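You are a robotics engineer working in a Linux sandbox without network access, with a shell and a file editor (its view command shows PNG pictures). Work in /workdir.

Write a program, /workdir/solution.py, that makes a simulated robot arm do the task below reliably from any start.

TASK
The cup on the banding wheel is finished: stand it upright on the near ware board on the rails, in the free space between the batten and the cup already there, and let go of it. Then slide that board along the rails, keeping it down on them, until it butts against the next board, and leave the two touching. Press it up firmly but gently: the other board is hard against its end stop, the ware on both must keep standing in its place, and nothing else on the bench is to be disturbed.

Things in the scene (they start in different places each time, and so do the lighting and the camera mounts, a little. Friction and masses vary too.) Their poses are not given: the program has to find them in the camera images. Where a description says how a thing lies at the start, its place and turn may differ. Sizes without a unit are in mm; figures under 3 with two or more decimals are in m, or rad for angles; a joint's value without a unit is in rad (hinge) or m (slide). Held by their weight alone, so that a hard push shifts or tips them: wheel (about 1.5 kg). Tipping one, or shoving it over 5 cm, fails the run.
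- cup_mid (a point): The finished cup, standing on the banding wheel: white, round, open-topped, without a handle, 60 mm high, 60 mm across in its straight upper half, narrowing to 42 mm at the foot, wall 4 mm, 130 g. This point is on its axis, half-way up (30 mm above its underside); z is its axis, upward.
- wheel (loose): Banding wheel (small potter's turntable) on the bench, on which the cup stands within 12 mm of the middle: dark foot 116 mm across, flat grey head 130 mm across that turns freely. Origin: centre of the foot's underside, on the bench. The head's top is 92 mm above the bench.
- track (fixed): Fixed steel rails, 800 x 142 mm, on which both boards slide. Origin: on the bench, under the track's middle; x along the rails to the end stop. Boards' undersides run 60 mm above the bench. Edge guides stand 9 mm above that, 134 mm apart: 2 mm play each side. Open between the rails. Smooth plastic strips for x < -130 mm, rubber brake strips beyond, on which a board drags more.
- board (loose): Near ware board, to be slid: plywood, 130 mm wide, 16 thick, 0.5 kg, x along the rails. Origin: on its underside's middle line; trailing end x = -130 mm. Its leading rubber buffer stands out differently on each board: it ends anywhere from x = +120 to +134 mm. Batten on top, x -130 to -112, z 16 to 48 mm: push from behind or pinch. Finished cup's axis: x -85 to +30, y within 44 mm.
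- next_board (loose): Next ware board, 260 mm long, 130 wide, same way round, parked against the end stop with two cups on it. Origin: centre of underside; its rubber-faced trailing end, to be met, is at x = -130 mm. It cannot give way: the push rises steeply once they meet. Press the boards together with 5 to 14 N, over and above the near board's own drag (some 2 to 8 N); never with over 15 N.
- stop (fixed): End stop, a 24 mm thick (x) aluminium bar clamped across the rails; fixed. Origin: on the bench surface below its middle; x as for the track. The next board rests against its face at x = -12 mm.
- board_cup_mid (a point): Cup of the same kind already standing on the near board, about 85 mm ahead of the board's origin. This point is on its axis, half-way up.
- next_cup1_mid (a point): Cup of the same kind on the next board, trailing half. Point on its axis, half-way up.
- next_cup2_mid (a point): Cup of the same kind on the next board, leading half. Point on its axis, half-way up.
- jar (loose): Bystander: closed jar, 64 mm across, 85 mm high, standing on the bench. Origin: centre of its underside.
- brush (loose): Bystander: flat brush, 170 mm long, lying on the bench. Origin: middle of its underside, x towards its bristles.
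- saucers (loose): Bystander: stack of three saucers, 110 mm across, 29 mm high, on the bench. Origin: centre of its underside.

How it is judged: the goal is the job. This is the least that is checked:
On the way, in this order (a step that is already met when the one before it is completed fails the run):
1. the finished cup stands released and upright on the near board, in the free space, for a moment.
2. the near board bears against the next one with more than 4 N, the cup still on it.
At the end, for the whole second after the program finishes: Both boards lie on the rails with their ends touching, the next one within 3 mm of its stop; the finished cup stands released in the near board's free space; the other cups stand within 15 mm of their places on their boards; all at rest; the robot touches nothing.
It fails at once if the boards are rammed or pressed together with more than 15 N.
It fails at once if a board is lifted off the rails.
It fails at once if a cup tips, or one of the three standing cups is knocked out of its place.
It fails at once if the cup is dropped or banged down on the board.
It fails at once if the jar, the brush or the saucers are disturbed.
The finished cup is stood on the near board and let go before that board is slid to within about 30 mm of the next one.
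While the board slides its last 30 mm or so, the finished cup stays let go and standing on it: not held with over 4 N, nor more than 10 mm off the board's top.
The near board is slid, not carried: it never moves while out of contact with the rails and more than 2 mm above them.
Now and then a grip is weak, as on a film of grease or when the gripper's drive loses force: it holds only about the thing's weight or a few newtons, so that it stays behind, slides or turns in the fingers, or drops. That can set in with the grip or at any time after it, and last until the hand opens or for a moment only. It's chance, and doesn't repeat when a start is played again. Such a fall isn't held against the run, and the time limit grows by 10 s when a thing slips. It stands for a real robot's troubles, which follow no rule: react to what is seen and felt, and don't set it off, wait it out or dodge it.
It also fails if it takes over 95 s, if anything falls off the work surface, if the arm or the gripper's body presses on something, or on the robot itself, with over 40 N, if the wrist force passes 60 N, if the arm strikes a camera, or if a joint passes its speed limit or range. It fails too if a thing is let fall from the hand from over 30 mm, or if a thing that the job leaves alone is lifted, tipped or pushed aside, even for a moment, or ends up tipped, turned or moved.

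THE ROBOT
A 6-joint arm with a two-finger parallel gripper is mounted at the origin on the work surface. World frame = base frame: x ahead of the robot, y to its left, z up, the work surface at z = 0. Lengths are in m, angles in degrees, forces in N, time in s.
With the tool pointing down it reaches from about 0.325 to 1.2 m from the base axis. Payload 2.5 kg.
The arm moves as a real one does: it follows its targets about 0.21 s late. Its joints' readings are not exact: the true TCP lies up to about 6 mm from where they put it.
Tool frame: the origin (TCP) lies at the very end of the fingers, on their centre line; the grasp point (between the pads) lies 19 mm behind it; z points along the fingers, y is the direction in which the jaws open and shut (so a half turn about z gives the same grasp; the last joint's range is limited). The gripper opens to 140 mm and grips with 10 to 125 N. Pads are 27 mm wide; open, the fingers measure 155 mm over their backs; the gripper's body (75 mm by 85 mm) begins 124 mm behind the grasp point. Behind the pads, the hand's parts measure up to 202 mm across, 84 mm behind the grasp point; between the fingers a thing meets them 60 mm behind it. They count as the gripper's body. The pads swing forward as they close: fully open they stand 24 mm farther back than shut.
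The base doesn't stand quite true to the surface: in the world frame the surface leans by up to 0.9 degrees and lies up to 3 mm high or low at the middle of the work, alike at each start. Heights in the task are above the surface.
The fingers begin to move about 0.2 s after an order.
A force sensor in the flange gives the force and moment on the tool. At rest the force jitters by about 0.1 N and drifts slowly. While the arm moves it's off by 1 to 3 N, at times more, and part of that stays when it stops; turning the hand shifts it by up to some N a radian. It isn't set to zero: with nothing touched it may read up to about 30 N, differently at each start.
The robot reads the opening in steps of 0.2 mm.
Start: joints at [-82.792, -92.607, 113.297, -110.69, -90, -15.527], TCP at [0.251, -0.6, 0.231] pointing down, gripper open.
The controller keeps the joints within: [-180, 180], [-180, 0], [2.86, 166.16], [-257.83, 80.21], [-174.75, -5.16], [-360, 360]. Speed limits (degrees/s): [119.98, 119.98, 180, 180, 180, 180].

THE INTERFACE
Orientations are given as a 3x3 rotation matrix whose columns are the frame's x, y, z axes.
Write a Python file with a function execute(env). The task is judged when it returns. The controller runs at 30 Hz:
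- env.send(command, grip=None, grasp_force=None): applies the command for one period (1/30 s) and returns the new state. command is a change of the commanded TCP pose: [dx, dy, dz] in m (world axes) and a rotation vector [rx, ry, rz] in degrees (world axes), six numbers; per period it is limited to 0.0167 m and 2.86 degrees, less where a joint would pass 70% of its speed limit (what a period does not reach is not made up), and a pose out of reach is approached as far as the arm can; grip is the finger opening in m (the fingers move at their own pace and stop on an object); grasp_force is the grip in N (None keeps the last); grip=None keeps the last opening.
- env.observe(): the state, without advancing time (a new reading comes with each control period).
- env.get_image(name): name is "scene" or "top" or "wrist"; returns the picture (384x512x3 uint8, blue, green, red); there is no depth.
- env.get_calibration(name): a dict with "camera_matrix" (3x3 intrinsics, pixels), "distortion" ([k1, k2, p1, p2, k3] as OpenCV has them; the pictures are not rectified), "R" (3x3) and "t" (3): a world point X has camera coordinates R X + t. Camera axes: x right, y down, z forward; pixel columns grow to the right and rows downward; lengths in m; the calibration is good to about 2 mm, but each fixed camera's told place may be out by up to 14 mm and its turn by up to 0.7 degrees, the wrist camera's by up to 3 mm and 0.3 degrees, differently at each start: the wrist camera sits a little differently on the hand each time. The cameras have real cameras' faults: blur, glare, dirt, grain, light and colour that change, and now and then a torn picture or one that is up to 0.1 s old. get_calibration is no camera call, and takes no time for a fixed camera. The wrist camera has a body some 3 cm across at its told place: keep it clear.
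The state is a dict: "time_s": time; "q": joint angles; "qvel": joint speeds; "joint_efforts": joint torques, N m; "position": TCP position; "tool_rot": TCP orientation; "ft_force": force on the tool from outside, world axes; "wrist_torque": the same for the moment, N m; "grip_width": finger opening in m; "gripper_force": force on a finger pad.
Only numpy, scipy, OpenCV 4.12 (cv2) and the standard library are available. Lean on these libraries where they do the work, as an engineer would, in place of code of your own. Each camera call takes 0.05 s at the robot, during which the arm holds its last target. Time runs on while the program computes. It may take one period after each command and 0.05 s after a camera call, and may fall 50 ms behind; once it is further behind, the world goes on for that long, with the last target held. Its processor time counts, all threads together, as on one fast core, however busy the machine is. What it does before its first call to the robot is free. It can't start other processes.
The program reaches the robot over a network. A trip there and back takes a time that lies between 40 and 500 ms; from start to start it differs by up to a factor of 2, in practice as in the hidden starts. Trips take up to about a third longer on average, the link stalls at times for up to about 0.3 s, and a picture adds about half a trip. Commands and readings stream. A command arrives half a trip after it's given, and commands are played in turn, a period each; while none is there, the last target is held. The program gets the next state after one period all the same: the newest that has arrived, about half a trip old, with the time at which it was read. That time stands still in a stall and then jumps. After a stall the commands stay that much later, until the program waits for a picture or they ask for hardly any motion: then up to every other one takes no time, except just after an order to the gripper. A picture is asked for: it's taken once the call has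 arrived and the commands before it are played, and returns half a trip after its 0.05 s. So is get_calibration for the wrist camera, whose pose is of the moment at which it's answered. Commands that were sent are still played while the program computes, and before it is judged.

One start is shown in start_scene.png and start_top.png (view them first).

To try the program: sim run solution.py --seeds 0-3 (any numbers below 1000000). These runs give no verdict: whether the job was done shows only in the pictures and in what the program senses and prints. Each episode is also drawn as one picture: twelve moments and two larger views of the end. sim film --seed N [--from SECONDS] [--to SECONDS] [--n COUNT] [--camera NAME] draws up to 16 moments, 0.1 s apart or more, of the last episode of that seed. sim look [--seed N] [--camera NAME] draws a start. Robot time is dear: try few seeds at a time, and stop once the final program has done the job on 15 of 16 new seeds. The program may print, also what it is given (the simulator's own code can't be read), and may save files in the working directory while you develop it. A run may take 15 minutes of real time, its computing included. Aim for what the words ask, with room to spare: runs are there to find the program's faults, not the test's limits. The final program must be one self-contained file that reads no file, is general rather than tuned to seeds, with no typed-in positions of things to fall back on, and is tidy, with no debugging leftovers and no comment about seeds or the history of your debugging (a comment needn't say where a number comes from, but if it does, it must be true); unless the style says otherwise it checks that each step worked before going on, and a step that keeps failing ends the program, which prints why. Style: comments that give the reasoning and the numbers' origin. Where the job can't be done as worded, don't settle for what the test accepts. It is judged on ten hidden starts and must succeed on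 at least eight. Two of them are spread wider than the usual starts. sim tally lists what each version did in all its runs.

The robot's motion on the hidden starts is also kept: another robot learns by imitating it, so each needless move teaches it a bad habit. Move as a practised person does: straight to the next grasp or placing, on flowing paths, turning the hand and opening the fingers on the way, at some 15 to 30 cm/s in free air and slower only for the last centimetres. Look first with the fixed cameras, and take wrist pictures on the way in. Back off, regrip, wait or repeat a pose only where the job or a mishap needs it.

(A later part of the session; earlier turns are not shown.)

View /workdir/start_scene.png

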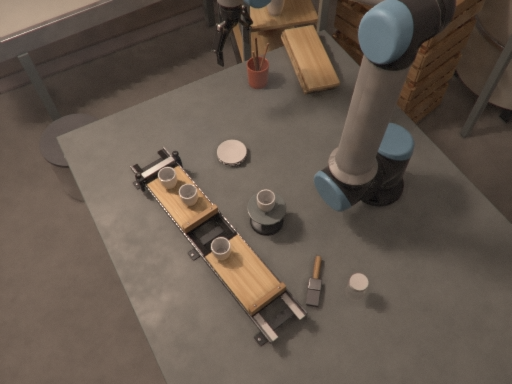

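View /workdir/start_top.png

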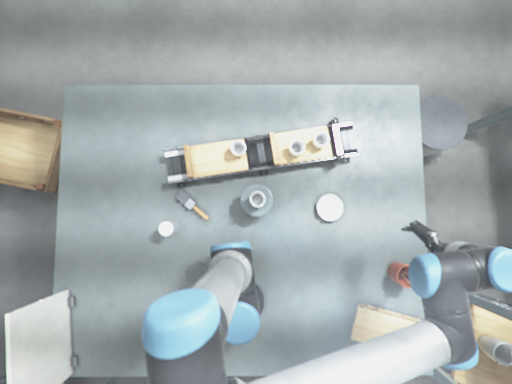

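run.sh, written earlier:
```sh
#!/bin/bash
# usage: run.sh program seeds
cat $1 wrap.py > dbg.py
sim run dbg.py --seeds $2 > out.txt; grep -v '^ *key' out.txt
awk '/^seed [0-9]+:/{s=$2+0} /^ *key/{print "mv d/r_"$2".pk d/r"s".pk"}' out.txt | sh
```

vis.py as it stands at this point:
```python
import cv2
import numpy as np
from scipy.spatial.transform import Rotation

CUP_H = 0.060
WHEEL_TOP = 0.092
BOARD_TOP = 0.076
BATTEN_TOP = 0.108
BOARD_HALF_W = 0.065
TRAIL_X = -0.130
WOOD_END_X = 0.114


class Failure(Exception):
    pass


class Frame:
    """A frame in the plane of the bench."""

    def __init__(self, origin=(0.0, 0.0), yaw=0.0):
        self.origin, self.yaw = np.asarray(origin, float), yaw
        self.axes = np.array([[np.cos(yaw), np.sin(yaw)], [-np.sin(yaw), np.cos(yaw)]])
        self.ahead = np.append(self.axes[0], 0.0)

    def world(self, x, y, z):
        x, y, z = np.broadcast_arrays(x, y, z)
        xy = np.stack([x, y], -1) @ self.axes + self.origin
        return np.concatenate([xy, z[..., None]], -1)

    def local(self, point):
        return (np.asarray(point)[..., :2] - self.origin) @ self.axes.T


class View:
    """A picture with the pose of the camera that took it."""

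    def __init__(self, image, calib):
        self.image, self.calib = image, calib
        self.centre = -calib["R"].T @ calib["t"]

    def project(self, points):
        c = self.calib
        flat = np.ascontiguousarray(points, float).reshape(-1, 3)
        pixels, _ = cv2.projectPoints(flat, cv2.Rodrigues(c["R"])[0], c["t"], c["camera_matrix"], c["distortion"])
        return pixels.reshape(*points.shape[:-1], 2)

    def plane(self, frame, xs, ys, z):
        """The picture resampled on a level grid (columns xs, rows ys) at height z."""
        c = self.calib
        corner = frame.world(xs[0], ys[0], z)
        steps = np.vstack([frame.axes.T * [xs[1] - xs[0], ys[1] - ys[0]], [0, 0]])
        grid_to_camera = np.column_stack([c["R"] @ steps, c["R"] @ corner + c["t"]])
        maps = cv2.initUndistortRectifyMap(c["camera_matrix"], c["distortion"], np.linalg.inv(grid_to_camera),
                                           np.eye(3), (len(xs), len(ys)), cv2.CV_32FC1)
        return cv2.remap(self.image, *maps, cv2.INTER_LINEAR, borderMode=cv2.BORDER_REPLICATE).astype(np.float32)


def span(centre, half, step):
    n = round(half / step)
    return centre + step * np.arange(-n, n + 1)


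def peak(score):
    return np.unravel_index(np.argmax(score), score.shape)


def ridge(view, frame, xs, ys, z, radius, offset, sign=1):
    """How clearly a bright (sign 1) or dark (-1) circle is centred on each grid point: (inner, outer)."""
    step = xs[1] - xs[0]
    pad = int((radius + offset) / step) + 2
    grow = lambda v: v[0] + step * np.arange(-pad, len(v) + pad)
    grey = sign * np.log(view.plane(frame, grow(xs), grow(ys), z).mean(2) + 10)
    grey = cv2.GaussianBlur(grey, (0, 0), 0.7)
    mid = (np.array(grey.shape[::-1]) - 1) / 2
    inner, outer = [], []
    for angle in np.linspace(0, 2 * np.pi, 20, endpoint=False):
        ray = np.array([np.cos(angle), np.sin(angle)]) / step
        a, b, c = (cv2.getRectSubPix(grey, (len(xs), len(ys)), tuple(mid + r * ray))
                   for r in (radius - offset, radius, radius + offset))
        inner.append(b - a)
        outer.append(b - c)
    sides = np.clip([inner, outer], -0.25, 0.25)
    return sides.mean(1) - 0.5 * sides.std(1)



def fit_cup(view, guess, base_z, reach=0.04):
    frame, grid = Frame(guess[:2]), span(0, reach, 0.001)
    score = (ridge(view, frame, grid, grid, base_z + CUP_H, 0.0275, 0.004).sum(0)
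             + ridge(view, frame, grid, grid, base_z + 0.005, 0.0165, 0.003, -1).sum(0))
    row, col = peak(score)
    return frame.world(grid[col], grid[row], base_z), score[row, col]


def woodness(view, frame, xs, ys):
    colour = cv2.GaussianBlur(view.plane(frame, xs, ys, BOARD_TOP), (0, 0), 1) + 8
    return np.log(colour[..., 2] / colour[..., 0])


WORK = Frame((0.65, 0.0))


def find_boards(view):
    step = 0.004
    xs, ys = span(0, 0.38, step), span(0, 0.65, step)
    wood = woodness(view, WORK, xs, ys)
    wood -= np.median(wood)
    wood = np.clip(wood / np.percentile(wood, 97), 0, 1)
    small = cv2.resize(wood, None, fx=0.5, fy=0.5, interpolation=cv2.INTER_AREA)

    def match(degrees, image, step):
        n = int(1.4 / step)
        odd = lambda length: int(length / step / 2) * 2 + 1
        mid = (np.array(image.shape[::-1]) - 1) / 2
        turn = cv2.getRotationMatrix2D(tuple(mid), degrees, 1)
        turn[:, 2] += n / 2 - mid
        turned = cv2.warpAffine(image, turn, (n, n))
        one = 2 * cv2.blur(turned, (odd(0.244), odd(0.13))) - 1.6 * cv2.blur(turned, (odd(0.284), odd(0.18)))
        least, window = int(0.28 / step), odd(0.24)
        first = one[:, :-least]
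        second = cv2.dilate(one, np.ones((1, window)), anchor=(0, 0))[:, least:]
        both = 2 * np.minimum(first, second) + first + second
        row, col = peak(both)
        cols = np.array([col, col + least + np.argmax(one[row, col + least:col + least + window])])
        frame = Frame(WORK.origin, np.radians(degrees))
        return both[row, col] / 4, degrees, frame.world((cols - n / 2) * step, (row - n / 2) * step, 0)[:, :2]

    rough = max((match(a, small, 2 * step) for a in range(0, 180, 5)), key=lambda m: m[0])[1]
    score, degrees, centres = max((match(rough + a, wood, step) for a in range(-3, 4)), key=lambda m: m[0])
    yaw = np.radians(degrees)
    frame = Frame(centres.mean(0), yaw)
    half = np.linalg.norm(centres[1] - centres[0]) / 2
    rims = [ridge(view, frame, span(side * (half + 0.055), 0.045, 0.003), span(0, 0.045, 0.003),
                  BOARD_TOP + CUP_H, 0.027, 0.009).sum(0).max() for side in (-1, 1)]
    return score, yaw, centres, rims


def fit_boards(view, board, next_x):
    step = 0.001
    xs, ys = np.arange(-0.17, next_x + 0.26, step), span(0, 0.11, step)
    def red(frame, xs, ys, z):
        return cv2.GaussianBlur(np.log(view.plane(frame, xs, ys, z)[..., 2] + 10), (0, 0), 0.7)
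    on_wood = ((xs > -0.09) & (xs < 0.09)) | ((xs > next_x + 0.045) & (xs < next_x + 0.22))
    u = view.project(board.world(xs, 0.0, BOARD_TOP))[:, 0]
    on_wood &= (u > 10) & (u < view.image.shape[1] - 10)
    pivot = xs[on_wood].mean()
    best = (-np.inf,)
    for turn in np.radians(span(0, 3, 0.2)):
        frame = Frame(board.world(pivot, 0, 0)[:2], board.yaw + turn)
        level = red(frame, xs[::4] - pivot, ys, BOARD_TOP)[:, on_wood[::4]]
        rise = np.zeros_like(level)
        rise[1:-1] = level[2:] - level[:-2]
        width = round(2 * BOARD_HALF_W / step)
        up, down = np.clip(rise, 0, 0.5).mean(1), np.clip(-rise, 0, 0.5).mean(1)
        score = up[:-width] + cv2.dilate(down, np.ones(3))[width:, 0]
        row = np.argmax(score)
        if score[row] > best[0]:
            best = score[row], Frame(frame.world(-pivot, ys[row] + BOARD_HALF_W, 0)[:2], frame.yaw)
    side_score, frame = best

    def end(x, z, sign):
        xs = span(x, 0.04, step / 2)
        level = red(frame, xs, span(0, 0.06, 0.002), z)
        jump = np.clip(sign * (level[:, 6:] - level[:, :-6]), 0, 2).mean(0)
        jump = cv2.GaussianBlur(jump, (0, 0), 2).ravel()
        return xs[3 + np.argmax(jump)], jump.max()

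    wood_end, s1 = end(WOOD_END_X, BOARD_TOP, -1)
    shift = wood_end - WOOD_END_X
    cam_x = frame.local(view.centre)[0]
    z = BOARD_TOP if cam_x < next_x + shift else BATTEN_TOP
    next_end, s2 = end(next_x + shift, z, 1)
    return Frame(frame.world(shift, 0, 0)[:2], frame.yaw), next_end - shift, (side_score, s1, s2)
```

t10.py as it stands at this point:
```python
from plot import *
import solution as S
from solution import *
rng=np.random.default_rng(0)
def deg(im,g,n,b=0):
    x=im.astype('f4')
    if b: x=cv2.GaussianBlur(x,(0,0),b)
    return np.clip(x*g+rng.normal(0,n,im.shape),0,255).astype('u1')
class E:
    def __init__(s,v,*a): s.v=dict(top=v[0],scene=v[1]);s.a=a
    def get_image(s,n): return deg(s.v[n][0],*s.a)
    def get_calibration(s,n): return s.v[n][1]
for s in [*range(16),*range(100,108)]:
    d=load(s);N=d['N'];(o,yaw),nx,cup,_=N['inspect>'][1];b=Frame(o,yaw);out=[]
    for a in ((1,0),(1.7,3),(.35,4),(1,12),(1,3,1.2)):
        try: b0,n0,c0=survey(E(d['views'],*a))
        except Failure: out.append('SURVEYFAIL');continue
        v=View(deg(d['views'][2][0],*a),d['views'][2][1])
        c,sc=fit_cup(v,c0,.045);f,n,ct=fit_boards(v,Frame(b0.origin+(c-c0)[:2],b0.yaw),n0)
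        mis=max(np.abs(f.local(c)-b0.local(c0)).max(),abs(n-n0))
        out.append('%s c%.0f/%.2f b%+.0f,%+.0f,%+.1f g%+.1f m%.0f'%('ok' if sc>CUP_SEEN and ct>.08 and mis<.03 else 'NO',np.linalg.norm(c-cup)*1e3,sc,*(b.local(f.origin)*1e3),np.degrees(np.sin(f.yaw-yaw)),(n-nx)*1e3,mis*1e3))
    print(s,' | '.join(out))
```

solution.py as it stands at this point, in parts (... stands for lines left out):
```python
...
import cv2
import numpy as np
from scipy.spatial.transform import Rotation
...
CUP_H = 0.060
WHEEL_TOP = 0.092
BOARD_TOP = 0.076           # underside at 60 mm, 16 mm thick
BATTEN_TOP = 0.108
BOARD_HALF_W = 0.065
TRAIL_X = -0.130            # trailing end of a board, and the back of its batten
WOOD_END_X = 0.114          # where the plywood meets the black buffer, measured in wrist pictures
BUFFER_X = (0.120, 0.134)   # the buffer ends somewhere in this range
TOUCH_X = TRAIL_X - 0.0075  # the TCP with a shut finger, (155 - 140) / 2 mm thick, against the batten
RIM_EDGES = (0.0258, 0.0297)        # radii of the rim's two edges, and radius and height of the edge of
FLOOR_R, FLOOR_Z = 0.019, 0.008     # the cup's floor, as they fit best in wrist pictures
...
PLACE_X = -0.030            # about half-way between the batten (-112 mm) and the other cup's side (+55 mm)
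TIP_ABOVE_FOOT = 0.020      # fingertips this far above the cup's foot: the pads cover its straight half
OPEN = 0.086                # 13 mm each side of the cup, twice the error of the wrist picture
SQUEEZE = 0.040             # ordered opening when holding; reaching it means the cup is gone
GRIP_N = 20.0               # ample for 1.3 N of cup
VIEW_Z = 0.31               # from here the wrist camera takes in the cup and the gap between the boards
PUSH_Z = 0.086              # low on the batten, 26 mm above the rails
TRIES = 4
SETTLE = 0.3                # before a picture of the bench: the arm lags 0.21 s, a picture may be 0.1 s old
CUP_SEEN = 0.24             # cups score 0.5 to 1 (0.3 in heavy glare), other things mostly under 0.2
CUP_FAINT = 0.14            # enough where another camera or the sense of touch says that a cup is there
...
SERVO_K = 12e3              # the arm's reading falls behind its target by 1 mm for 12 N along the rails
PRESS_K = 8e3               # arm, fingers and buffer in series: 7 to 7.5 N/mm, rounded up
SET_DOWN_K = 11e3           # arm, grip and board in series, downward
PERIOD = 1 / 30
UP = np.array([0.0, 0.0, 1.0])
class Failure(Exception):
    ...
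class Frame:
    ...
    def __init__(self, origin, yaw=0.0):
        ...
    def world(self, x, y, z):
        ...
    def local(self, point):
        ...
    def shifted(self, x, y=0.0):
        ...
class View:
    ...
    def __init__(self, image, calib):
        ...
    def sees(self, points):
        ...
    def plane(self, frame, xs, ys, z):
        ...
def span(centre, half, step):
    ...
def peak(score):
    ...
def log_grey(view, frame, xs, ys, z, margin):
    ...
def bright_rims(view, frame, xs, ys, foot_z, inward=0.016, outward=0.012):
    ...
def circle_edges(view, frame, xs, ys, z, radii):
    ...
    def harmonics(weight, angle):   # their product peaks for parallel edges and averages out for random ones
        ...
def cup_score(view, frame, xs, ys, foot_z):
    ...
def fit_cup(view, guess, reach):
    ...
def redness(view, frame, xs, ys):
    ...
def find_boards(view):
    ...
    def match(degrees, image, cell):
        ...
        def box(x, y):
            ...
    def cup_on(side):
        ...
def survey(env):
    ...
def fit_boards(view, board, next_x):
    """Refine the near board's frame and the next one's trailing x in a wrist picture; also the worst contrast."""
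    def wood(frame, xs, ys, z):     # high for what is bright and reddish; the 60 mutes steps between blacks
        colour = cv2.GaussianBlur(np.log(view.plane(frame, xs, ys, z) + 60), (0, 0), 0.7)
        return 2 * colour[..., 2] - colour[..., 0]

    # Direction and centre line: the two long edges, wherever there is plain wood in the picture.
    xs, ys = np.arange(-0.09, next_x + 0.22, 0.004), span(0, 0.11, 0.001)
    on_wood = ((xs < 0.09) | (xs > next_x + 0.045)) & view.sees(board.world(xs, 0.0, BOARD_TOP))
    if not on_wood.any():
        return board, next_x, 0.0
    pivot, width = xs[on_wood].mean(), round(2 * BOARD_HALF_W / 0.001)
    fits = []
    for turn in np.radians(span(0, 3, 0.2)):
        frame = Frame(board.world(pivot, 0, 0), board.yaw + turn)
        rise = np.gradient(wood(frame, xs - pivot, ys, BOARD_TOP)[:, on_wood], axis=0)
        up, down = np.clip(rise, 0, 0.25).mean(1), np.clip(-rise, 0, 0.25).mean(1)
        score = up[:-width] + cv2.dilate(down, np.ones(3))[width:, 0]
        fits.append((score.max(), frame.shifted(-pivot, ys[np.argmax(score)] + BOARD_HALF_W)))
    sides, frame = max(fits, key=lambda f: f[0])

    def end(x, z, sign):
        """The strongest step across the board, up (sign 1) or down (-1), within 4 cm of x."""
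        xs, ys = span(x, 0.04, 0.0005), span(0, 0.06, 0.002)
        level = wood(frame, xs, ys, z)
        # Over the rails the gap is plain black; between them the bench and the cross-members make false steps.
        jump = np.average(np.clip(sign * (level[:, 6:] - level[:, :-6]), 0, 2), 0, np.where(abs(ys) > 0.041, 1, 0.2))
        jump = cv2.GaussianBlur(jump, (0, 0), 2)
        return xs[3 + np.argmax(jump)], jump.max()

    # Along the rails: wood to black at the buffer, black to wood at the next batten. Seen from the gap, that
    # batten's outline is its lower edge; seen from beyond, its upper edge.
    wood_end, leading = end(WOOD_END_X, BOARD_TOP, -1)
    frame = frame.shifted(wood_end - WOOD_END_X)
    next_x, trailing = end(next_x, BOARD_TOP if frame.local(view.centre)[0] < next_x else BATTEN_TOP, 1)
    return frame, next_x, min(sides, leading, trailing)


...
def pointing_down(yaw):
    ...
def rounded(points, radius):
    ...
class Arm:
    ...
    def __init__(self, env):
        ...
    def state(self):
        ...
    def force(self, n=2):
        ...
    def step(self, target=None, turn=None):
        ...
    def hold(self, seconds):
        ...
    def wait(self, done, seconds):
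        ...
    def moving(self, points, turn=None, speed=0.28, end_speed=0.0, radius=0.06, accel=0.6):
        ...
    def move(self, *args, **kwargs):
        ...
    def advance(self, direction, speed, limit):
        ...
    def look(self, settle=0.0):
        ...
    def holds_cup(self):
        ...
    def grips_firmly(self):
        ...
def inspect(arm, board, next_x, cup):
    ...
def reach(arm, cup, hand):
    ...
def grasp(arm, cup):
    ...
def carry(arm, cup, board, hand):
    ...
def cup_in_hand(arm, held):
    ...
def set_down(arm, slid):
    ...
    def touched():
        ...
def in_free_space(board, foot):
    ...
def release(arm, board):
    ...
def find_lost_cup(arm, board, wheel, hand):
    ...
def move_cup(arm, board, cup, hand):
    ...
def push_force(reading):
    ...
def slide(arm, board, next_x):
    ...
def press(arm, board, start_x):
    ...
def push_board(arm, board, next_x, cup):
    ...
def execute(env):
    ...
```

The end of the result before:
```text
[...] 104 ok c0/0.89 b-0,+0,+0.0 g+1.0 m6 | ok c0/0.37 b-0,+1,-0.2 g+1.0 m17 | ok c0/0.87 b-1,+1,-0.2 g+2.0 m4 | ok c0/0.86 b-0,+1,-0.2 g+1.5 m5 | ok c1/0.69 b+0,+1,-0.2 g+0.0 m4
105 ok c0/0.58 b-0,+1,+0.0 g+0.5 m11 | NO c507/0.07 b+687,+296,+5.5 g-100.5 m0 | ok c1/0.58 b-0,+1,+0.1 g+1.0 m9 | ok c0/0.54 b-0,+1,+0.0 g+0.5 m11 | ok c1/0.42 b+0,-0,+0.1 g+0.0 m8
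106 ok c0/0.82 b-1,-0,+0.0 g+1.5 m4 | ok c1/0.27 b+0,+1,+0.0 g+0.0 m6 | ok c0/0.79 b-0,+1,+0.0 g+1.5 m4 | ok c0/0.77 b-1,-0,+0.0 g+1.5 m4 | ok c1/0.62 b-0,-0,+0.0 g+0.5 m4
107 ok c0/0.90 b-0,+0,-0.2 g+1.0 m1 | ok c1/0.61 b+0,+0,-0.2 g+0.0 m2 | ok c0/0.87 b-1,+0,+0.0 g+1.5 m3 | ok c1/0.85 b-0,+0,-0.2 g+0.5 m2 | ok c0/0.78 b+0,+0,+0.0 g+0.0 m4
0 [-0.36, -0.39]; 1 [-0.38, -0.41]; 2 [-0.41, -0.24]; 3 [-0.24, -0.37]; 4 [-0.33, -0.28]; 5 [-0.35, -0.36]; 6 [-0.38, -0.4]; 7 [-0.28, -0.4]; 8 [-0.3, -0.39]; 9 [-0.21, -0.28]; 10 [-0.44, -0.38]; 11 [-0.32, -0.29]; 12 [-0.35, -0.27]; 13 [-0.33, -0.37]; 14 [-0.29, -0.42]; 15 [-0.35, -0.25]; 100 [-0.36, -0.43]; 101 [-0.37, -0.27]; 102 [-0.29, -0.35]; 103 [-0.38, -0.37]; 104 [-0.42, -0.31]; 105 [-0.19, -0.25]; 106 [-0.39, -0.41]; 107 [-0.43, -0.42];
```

```bash
cd /workdir; python3 - <<'E'
s=open('solution.py').read()
def R(a,b):
    global s
    assert s.count(a)==1,a
    s=s.replace(a,b)
R("z) + 60), (0, 0), 0.7)","z) + 15), (0, 0), 0.7)")
R("# high for what is bright and reddish; the 60 mutes steps between blacks","# high for what is both bright and reddish")
R('''        """The strongest step across the board, up (sign 1) or down (-1), within 4 cm of x."""''','''        """The first strong step across the board, up (sign 1) or down (-1), within 4 cm of x."""''')
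R('''        jump = cv2.GaussianBlur(jump, (0, 0), 2)
        return xs[3 + np.argmax(jump)], jump.max()''','''        jump = cv2.GaussianBlur(jump, (0, 0), 2).ravel()
        # Both ends may be followed by a second step: buffer to rail, and the batten's shaded face to its lit top.
        first = np.argmax(jump >= 0.7 * jump.max())
        return xs[3 + first + np.argmax(jump[first:first + 8])], jump.max()''')
open('solution.py','w').write(s)
E
sed -i 's/sc>CUP_SEEN and ct>.08 and mis<.03/sc>CUP_FAINT and ct>.05 and mis<.035/' t10.py; python3 t10.py | sed 's/ c[01]\/[0-9.]*//g'
```

```text
0 ok b+1,+0,-0.2 g-0.5 m10 | NO b+1,+0,+0.0 g-2.5 m26 | ok b+1,+0,-0.2 g-0.5 m10 | ok b+1,+0,-0.2 g-0.5 m9 | ok b+1,+0,-0.2 g-1.5 m11
1 ok b+0,-0,+0.0 g-1.0 m1 | ok b+1,+0,-0.1 g-2.0 m6 | ok b+0,+1,-0.1 g+0.0 m3 | ok b+0,-0,+0.0 g-0.5 m3 | ok b+1,+0,-0.1 g-2.5 m5
2 ok b+0,+0,+0.0 g-0.5 m18 | ok b+1,-1,+0.2 g-2.0 m22 | ok b+0,+0,-0.1 g-0.5 m5 | ok b+0,+0,-0.1 g-0.5 m20 | ok b+1,+0,+0.0 g-1.5 m18
3 ok b+0,-1,+0.0 g-0.5 m11 | ok b+1,-5,+0.7 g-2.0 m8 | ok b+0,-1,+0.0 g-0.5 m11 | ok b+0,-1,+0.1 g-0.5 m14 | ok b+1,-1,+0.2 g-2.0 m13
4 ok b+0,+0,+0.0 g+0.5 m7 | ok b+0,-0,-0.2 g+0.0 m10 | ok b-0,+0,+0.0 g+1.0 m7 | ok b+0,+0,+0.0 g+0.5 m7 | ok b+1,+0,+0.0 g-1.0 m10
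5 ok b+0,+0,+0.0 g+0.0 m4 | SURVEYFAIL | ok b-0,+1,+0.0 g+1.0 m5 | ok b+0,+0,+0.0 g+0.0 m4 | ok b+1,+1,+0.0 g-1.5 m3
6 ok b+0,+0,+0.0 g+0.0 m5 | NO c6/0.12 b+0,-1,+0.2 g-1.0 m9 | ok b+0,+0,+0.0 g+0.5 m5 | ok b+0,+0,+0.0 g+0.0 m5 | ok b+1,-1,+0.2 g-1.0 m6
7 ok b-0,+0,+0.0 g+0.0 m7 | ok b+0,+1,-0.1 g+0.0 m7 | ok b-0,+1,-0.2 g+0.5 m6 | ok b-0,+1,-0.2 g+0.0 m6 | ok b+1,+1,-0.2 g-1.0 m9
8 ok b-0,+0,+0.0 g+0.0 m12 | ok b+0,-1,+0.2 g-1.0 m22 | ok b-1,+0,+0.0 g+1.0 m14 | ok b-0,-0,+0.2 g+0.5 m12 | ok b+0,-0,+0.2 g-1.0 m18
9 ok b-0,+0,+0.0 g+0.0 m3 | NO c172/0.24 b+520,+273,+6.3 g+3.0 m0 | ok b-0,+1,+0.1 g+0.0 m5 | ok b+0,-0,+0.1 g+0.0 m3 | ok b+1,+0,+0.0 g-1.5 m13
10 ok b-0,+0,+0.0 g+0.0 m3 | ok b+1,+0,+0.0 g-1.5 m3 | ok b-0,-0,+0.0 g+0.5 m3 | ok b-0,+0,+0.0 g+0.0 m3 | SURVEYFAIL
11 ok b-0,-0,+0.0 g+0.0 m9 | ok b+1,-1,+0.1 g-0.5 m13 | ok b-0,+1,+0.1 g+0.5 m9 | ok b-0,+1,+0.0 g+0.5 m9 | ok b+1,+1,+0.0 g-1.5 m10
12 ok b-0,+0,+0.0 g+0.0 m11 | ok b+0,-0,-0.1 g+0.0 m24 | ok b-0,+0,+0.0 g+0.5 m11 | ok b-0,+0,+0.0 g+0.5 m8 | ok b+1,-0,-0.2 g-1.0 m14
13 ok b-0,+0,+0.0 g+0.0 m6 | ok b+0,-1,-0.1 g-1.5 m8 | ok b-0,-0,+0.0 g+0.0 m6 | ok b-0,+0,+0.0 g+0.0 m3 | ok b+1,+1,-0.2 g-1.5 m2
14 ok b-0,-0,+0.0 g-0.0 m6 | ok b+1,-7,+0.2 g-1.0 m22 | ok b-0,-0,+0.1 g+0.5 m2 | ok b-0,-0,+0.1 g-0.0 m3 | ok b+1,-0,+0.0 g-1.5 m7
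15 ok b+0,-0,+0.0 g+0.0 m9 | ok b+0,-1,+0.0 g-1.0 m9 | ok b-0,-0,+0.0 g+0.5 m35 | ok b+0,-0,+0.0 g+0.0 m12 | ok b+1,+0,+0.0 g-1.0 m9
100 ok b+0,+0,+0.0 g+0.0 m9 | ok b+0,+0,+0.4 g-0.5 m30 | ok b-0,-0,+0.0 g+1.0 m6 | ok b+0,+0,+0.0 g+0.0 m9 | ok b+1,-1,-0.2 g-2.0 m13
101 ok b-0,-0,+0.0 g+0.5 m8 | ok b+1,-1,+0.3 g-1.0 m17 | ok b-0,+0,+0.0 g+1.0 m8 | ok b-0,+0,+0.0 g+0.5 m8 | ok b+1,-0,+0.2 g-1.5 m15
102 ok b-0,+1,-0.2 g-0.0 m14 | ok b+0,-1,+0.0 g-1.0 m28 | ok b-1,+1,-0.2 g+1.0 m11 | ok b+0,-0,+0.0 g-0.0 m15 | ok b+1,-1,+0.0 g-1.5 m16
103 ok b-0,+1,-0.2 g+0.0 m6 | NO c309/0.17 b+342,+284,-7.6 g-6.5 m0 | ok b-1,+1,+0.0 g+0.5 m6 | ok b-0,+2,-0.2 g+0.0 m18 | ok b+1,+0,+0.0 g-1.0 m19
104 ok b-0,+0,+0.0 g+1.0 m6 | ok b+0,+1,-0.2 g-0.0 m17 | ok b-0,+1,-0.2 g+1.0 m5 | ok b-0,+1,-0.2 g+1.0 m5 | ok b+1,+1,-0.2 g-1.0 m5
105 ok b-0,+0,+0.0 g+0.0 m11 | NO c507/0.07 b+687,+296,+5.5 g-100.5 m0 | ok b-0,+1,+0.1 g+1.0 m9 | ok b-0,+0,+0.0 g+0.0 m12 | ok b+1,-0,+0.1 g-1.0 m9
106 ok b+0,+0,+0.0 g+0.5 m5 | ok b+1,+1,+0.0 g-1.5 m7 | ok b-1,-0,+0.0 g+1.5 m4 | ok b-0,-0,+0.0 g+0.5 m4 | ok b+0,-0,+0.0 g-1.0 m4
107 ok b+0,+0,+0.0 g+0.0 m1 | ok b+0,+0,+0.0 g+0.0 m2 | ok b-0,+0,+0.0 g+1.0 m4 | ok b-0,+0,-0.2 g+0.5 m2 | ok b+1,+0,-0.2 g-2.0 m5
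```

```bash
cd /workdir; cat > drop.py <<'E'

_carry=carry;_n=[0]
def carry(arm,cup,board,hand):
    _n[0]+=1
    if _n[0]>1: return _carry(arm,cup,board,hand)
    mode=0 if cup[1]>0.03 else 1
    if mode==0:
        print('inject: weak at lift-off, then a drop from the hover')
        g=arm.grips_firmly;k=[0]
        def f():
            if arm.target[2]>cup[2]+.035 and not k[0]: k[0]=1;return False
            return g()
        arm.grips_firmly=f
        r=_carry(arm,cup,board,hand);arm.hold(.3);arm.opening=.064;arm.hold(.3);arm.opening=SQUEEZE;arm.hold(.2);return r
    print('inject: cup held 14 mm lower than the reference')
    _g=globals()['grasp']
    def g(arm,cup):
        r=_g(arm,cup);arm.opening=.07;arm.hold(.4);arm.move([arm.target+.014*UP]);arm.hold(.3);arm.opening=SQUEEZE;arm.hold(.7);return r
    globals()['grasp']=g
    return _carry(arm,cup,board,hand)
E
cat solution.py drop.py > vd.py; ./run.sh vd.py 4-5; python3 t4.py 4 5; sed -n '1,50p;335,600p' solution.py
```

```text
seed 4: ran (26.2 s, 0.72 s of it while the program computed)
  peaks (forces smoothed over 0.04 s; joint_speed as a share of its limit): {'wrist_N': 14.61, 'joint_speed': 0.29}
  printed:
    inject: weak at lift-off, then a drop from the hover
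    The grip is weak; taking a new one.
    The cup did not get to its place; looking for it.
    Boards pressed together with 8.1 N over a drag of 5.9 N.
    Done.
seed 5: ran (25.58 s, 0.45 s of it while the program computed)
  peaks (forces smoothed over 0.04 s; joint_speed as a share of its limit): {'wrist_N': 14.28, 'joint_speed': 0.35}
  printed:
    inject: cup held 14 mm lower than the reference
    Boards pressed together with 9.1 N over a drag of 4.8 N.
    Done.
seed 4 drawn, picture: /workdir/pics/film_54_4.png
seed 5 drawn, picture: /workdir/pics/film_54_5.png
2 run
== seed 4 T 24.6 reach 4.3 carry 5.6 set_down 10.8 slide 13.1 press 16.4 press> 23.5
  cup [0.99, 0.73, 0.72, 0.1, 0.55, 0.39, 0.44] brd [0.46] inhand [np.float64(0.022)] cupl [  71. -119.] mis [-7.  1.] -4 off [7. 8.] dyaw 0.4
  graspF 6.2 held [-0. -1. 20.] touch z 135.4 Fz 2.2 | batten x -132.7 hit 3.5 creep 16.7 mm drag 5.5 peak 14.3 ft 14.7 Fz 0.4..5.2
== seed 5 T 24.0 reach 4.0 carry 5.4 set_down 10.8 slide 14.4 press 18.0 press> 22.8
  cup [0.91, 0.58, 0.59, 0.77] brd [0.5] inhand [np.float64(0.016)] cupl [ 285. -188.] mis [0. 4.] -2 off [2. 7.] dyaw 0.0
  graspF 6.2 held [ 0. -0. 20.] touch z 110.3 Fz 11.3 | batten x -133.8 hit 4.5 creep 10.5 mm drag 4.4 peak 14.2 ft 14.6 Fz -1.0..3.8
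"""Stand the finished cup on the near ware board, then slide that board up against the next one.

The fixed cameras give the layout to a few centimetres, and one wrist picture on the way in refines it to
a few millimetres. Both contacts (cup on board, board on board) are then found by feel. The jaws point
along the rails throughout, so the hand hardly turns, and the shut fingers push the batten from behind.

Units: m, s, N, rad. Board coordinates: x along the rails towards the stop, origin as in the task.
"""
import cv2
import numpy as np
from scipy.spatial.transform import Rotation

# ---- Sizes, from the task unless noted. Heights are above the bench. ----
CUP_H = 0.060
WHEEL_TOP = 0.092
BOARD_TOP = 0.076           # underside at 60 mm, 16 mm thick
BATTEN_TOP = 0.108
BOARD_HALF_W = 0.065
TRAIL_X = -0.130            # trailing end of a board, and the back of its batten
WOOD_END_X = 0.114          # where the plywood meets the black buffer, measured in wrist pictures
BUFFER_X = (0.120, 0.134)   # the buffer ends somewhere in this range
TOUCH_X = TRAIL_X - 0.0075  # the TCP with a shut finger, (155 - 140) / 2 mm thick, against the batten
RIM_EDGES = (0.0258, 0.0297)        # radii of the rim's two edges, and radius and height of the edge of
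FLOOR_R, FLOOR_Z = 0.019, 0.008     # the cup's floor, as they fit best in wrist pictures

# ---- Choices. ----
PLACE_X = -0.030            # about half-way between the batten (-112 mm) and the other cup's side (+55 mm)
TIP_ABOVE_FOOT = 0.020      # fingertips this far above the cup's foot: the pads cover its straight half
OPEN = 0.086                # 13 mm each side of the cup, twice the error of the wrist picture
SQUEEZE = 0.040             # ordered opening when holding; reaching it means the cup is gone
GRIP_N = 20.0               # ample for 1.3 N of cup
VIEW_Z = 0.31               # from here the wrist camera takes in the cup and the gap between the boards
PUSH_Z = 0.086              # low on the batten, 26 mm above the rails
TRIES = 4
SETTLE = 0.3                # before a picture of the bench: the arm lags 0.21 s, a picture may be 0.1 s old
CUP_SEEN = 0.24             # cups score 0.5 to 1 (0.3 in heavy glare), other things mostly under 0.2
CUP_FAINT = 0.14            # enough where another camera or the sense of touch says that a cup is there

# ---- Stiffnesses, measured in slow trial contacts. ----
SERVO_K = 12e3              # the arm's reading falls behind its target by 1 mm for 12 N along the rails
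PRESS_K = 8e3               # arm, fingers and buffer in series: 7 to 7.5 N/mm, rounded up
SET_DOWN_K = 11e3           # arm, grip and board in series, downward

PERIOD = 1 / 30
UP = np.array([0.0, 0.0, 1.0])


class Failure(Exception):
    """A step that cannot be completed."""

        if state["time_s"] > self.state["time_s"]:  # in a stall the same reading comes again
            self.readings.append(state)

    def hold(self, seconds):
        for _ in range(round(seconds / PERIOD)):
            self.step()

    def wait(self, done, seconds):
        for _ in range(round(seconds / PERIOD)):
            if done():
                return True
            self.step()
        return False

    def moving(self, points, turn=None, speed=0.28, end_speed=0.0, radius=0.06, accel=0.6):
        """Flow through the points, turning on the way. Yields each period, so the caller can watch and stop."""
        s, path = rounded([self.target, *points], radius)
        start = self.turn
        swing = ((start if turn is None else turn) * start.inv()).as_rotvec()
        bend = np.linalg.norm(np.gradient(np.gradient(path, s[1], axis=0), s[1], axis=0), axis=1)
        v = np.minimum(speed, np.sqrt(accel / (bend + 1e-6)))
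        v[0], v[-1] = 0, end_speed
        v = np.sqrt(np.min(v ** 2 + 2 * accel * np.abs(s[:, None] - s), axis=1))
        t = np.append(0, np.cumsum(2 * s[1] / (v[1:] + v[:-1])))
        duration = max(t[-1], np.linalg.norm(swing) / np.radians(50))   # peaks at 75 of the 86 deg/s allowed
        for u in np.linspace(0, 1, int(duration / PERIOD) + 2)[1:]:
            self.step(np.array([np.interp(u * t[-1], t, c) for c in path.T]),
                      Rotation.from_rotvec(swing * u * u * (3 - 2 * u)) * start)
            yield

    def move(self, *args, **kwargs):
        for _ in self.moving(*args, **kwargs):
            pass

    def advance(self, direction, speed, limit):
        """One period's step along a unit direction, not past the level of the point `limit`, and never back."""
        self.step(self.target + direction * np.clip((limit - self.target) @ direction, 0, speed * PERIOD))

    def look(self, settle=0.0):
        """A wrist picture, posed at the target. The bench needs `settle` for the arm's lag; a held cup does not."""
        self.hold(settle)
        image = self.env.get_image("wrist")
        rot = self.mount_rot @ self.turn.as_matrix().T
        return View(image, {**self.calib, "R": rot, "t": self.mount_shift - rot @ self.target})

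    def holds_cup(self):
        return self.state["grip_width"] > 0.052     # the cup reads 58 to 60 mm

    def grips_firmly(self):
        return self.state["gripper_force"] > GRIP_N / 2


# ======================================== The job ========================================

def inspect(arm, board, next_x, cup):
    """Go to above the cup, camera towards the track, and refine the layout. Also returns the hand's turn."""
    x, y = board.local(cup)
    facing = -np.sign(y) * np.pi / 2
    # From VIEW_Z the picture reaches 0.23 m towards the track and 0.37 m each way along it. The hand is offset
    # from the cup only as far as it takes to keep both ends of the gap 3 cm or more inside the picture.
    spot = board.world(np.clip(x, next_x - 0.29, WOOD_END_X + 0.29), np.clip(y, -0.135, 0.135), VIEW_Z)
    arm.opening = OPEN
    arm.move([spot], pointing_down(board.yaw + facing))
    for needed in (CUP_SEEN, CUP_SEEN, CUP_FAINT, CUP_FAINT):
        view = arm.look(SETTLE)
        fine_cup, score = fit_cup(view, cup, 0.045)
        # The fixed cameras' offset, now known at the cup, holds for the boards too.
        guess = Frame(board.origin + (fine_cup - cup)[:2], board.yaw)
        fine_board, fine_next_x, contrast = fit_boards(view, guess, next_x)
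        # Offsets between things agree with the fixed cameras' to 1 or 2 cm; if not, a fit or the picture is bad.
        mismatch = max(np.abs(fine_board.local(fine_cup) - (x, y)).max(), abs(fine_next_x - next_x))
        if score > needed and contrast > 0.05 and mismatch < 0.035:
            return fine_board, fine_next_x, fine_cup, pointing_down(fine_board.yaw + facing)
    raise Failure("the wrist camera does not confirm the cup and the boards")


def reach(arm, cup, hand):
    """Come down with a finger each side of the cup. False if one lands on something."""
    above = cup + 0.11 * UP
    zero = arm.force(6)
    for _ in arm.moving([above, cup + TIP_ABOVE_FOOT * UP], hand, speed=0.22, accel=0.45, radius=0.04):
        if arm.state["position"][2] > cup[2] + CUP_H + 0.035:
            zero = arm.force(6)
        elif (arm.force() - zero)[2] > 8:   # in motion the sensor alone is out by up to 3 N
            arm.move([above])
            return False
    return True


def grasp(arm, cup):
    """Close on the cup. Returns its foot in the tool frame, as the reference for any later slip."""
    # Left to themselves the fingers shut at 0.25 m/s and knock an off-centre cup, so they are led in.
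    for opening in np.linspace(arm.opening, 0.056, 11)[1:]:
        arm.opening = opening
        arm.step()
    arm.opening = SQUEEZE
    foot, _ = fit_cup(arm.look(0.25), cup, 0.012)
    arm.step()
    arm.wait(arm.grips_firmly, 0.4)
    return arm.turn.inv().apply(foot - arm.target)


def carry(arm, cup, board, hand):
    """Grip the cup and take it to above its place. Returns the reference from grasp(), or None if it is lost."""
    low = arm.target
    x, y = board.local(low)
    # Straight up for the 40 mm by which the fingers overlap the cup, so that one which stays behind is not swept
    # over; then beside the track and in from the side, so that it never hangs over the other ware. It arrives
    # 39 mm above the board: room for as much as it can slide without dropping out.
    path = [board.world(x, y, max(low[2] + 0.06, 0.16)), board.world(PLACE_X, 0, 0.135)]
    if x > 0.03:    # from farther back, the direct line is clear of the other cups
        path.insert(1, board.world(PLACE_X, y, 0.155))
    radii = [0.025, 0.11][:len(path) - 1]
    for _ in range(TRIES):
        held = grasp(arm, cup)
        for _ in arm.moving(path, hand, speed=0.30, accel=0.9, radius=radii, end_speed=0.03):
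            if not arm.holds_cup():
                return None
            if not arm.grips_firmly() and arm.target[2] < low[2] + 0.03:
                break
        else:
            return held
        # Felt this early, the fingers are still round the cup: better a new grip than a drop on the way.
        print("The grip is weak; taking a new one.")
        arm.move([low])
        arm.opening = 0.074
        arm.wait(lambda: arm.state["grip_width"] > 0.068, 1.0)
    raise Failure("the gripper does not grip firmly")


def cup_in_hand(arm, held):
    """How far the cup has slid down in the fingers since the reference picture; None if it is not seen."""
    view = arm.look()
    foot, yaw = arm.target + arm.turn.apply(held), arm.turn.as_euler("xyz")[2]
    # The camera looks from one side (tool x), so a slide shows as a shift that way; only the jaws' way has slack.
    slides = np.arange(-0.002, 0.035, 0.002)
    xs, ys = span(0, 0.001, 0.001), span(0, 0.002, 0.001)
    scores = [cup_score(view, Frame(foot, yaw), xs, ys, foot[2] - slid)[:, 1].max() for slid in slides]
    return slides[np.argmax(scores)] if max(scores) > CUP_SEEN else None


def set_down(arm, slid):
    """Lower the cup until the board is felt to carry it. False if it leaves the fingers first."""
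    # If it is not known how far the cup has slid, the careful part starts 2 cm higher and may go all the way.
    nominal = BOARD_TOP + TIP_ABOVE_FOOT
    highest, lowest = nominal + (0.02 if slid is None else slid), nominal + (slid or 0.0)
    zero = arm.force(8)

    def touched():
        return (arm.force() - zero)[2] > 4   # three times the cup's weight, and above the sensor's noise

    # Briskly to 4 mm short of the board, then with the target never more than 12 N's worth below the reading.
    for _ in arm.moving([np.append(arm.target[:2], min(highest + 0.004, arm.target[2]))], speed=0.10, accel=0.3):
        if touched() or not arm.holds_cup():
            break
    for _ in range(round(12 / PERIOD)):
        z = arm.state["position"][2]
        # A weak grip may never pass on 4 N; 6 mm past the expected height the cup is down all the same.
        if touched() or z < lowest - 0.006 or not arm.holds_cup():
            break
        arm.advance(-UP, 0.008, (z - 12 / SET_DOWN_K) * UP)
    if touched():
        arm.move([np.append(arm.target[:2], arm.state["position"][2])])  # take the load off before letting go
    return arm.holds_cup()


def in_free_space(board, foot):
    x, y = board.local(foot)
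    return -0.078 < x < 0.020 and abs(y) < 0.038    # the task's limits, less the camera's error


def release(arm, board):
    """Open. Returns the cup's foot if a picture shows it upright in the free space, else None."""
    arm.opening = OPEN
    view = arm.look(0.3)    # the fingers start after 0.2 s
    foot, score = fit_cup(view, np.append(arm.target[:2], BOARD_TOP), 0.02)
    arm.step()
    if not arm.wait(lambda: arm.state["grip_width"] > OPEN - 0.008, 1.5):
        raise Failure("the fingers do not open")
    return foot if score > CUP_FAINT and in_free_space(board, foot) else None


def find_lost_cup(arm, board, wheel, hand):
    """Rise and look for the cup, upright on the wheel, the near board or the bench. Returns its foot."""
    here = arm.state["position"]
    arm.opening = OPEN
    arm.hold(0.3)   # let go first, in case a finger is still on it
    arm.move([np.append(arm.target[:2], 0.22), np.append(here[:2], VIEW_Z - 0.03)], hand)
    for _ in range(2):
        view = arm.look(SETTLE)
        found = [fit_cup(view, wheel, 0.05), fit_cup(view, board.world(-0.035, 0, BOARD_TOP), 0.06)]
        bench = fit_cup(view, np.append(here[:2], 0.0), 0.2)
        if abs(board.local(bench[0])[1]) > 0.1:     # on the track it would be one of the other cups
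            found.append(bench)
        foot, score = max(found, key=lambda f: f[1])
        # There is no second opinion from the fixed cameras here, so the evidence must be clearer than usual.
        if score > 1.2 * CUP_SEEN:
            return foot
    raise Failure("the cup has slipped out of the fingers and is not standing upright anywhere in sight")


def move_cup(arm, board, cup, hand):
    """Bring the cup from the wheel to the board, going after it whenever the grip fails. Returns its foot."""
    wheel, pick = cup, hand
    for _ in range(TRIES):
        held = carry(arm, cup, board, hand) if reach(arm, cup, pick) else None
        if held is not None and set_down(arm, cup_in_hand(arm, held)):
            placed = release(arm, board)
            if placed is not None:
                return placed
        print("The cup did not get to its place; looking for it.")
        cup = find_lost_cup(arm, board, wheel, hand)
        if cup[2] == BOARD_TOP and in_free_space(board, cup):
            return cup
        pick, to_wheel = hand, (wheel - cup)[:2]
        if cup[2] == 0.0 and np.linalg.norm(to_wheel) < 0.16:
            # Down beside the wheel, the hand must show it its narrow side (tool x), by the shorter turn.
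            to_wheel = to_wheel * np.copysign(1, to_wheel @ hand.as_matrix()[:2, 0])
            pick = pointing_down(np.arctan2(to_wheel[1], to_wheel[0]))
    raise Failure("the cup keeps slipping")


def push_force(reading):
    """The push on the back of a shut finger. The pad reading is half of it (checked against the wrist
    sensor) and, unlike that sensor, does not wander while the arm moves."""
    return 2 * reading["gripper_force"]


def slide(arm, board, next_x):
    """Go over the cup to behind the batten, and slide the board to just short of the earliest possible contact."""
    behind = TOUCH_X - 0.020
    clear = BOARD_TOP + CUP_H + 0.028   # the first corner begins only when the fingertips are above the rim
    path = [np.append(arm.target[:2], max(clear, arm.target[2])), board.world(behind, 0, clear),
            board.world(behind, 0, PUSH_Z), board.world(behind + 0.012, 0, PUSH_Z)]
    for _ in arm.moving(path, radius=[0.022, 0.05, 0.012], end_speed=0.035):
        if board.local(arm.target)[0] < PLACE_X - 0.02:
            arm.opening = 0.0
    # The gap is measured within one picture, to 2 mm; where the finger meets the batten is felt. Together they
    # cancel the errors of camera mount and arm. Until it is felt, the meeting is taken to be 8 mm early.
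    free_run = next_x - BUFFER_X[1] - 0.005
    met_x, met, speed = TOUCH_X - 0.008, False, 0.035
    for _ in range(round(12 / PERIOD)):
        x, push = board.local(arm.state["position"])[0], push_force(arm.state)
        if push > 14:
            arm.move([arm.state["position"] - 0.01 * board.ahead])
            raise Failure("the board is stuck")
        met = met or push > 0.8
        if not met:
            met_x = max(met_x, x)
            if x > TOUCH_X + 0.02:
                raise Failure("the finger does not meet the batten")
        left = met_x + free_run - board.local(arm.target)[0]
        if left < 1e-4:
            return met_x + free_run
        # Gentle on meeting the batten and in speeding up and slowing down, for the sake of the standing cups.
        speed = min(speed + 0.25 * PERIOD if met else 0.035, 0.10, np.sqrt(2 * 0.2 * left))
        arm.advance(board.ahead, speed, board.world(met_x + free_run, 0, 0))
    raise Failure("the board does not slide")


def press(arm, board, start_x):
    """Creep on until the push has risen well above the drag. False if it never does.

    The arm answers a third of a second late and the contact is stiff, so stopping on a force threshold would
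    overshoot. Instead the target never leads the latest reading by more than would give the wanted force if
    the boards met right there. That holds however late the readings are, and gives about 3 mm/s.
```

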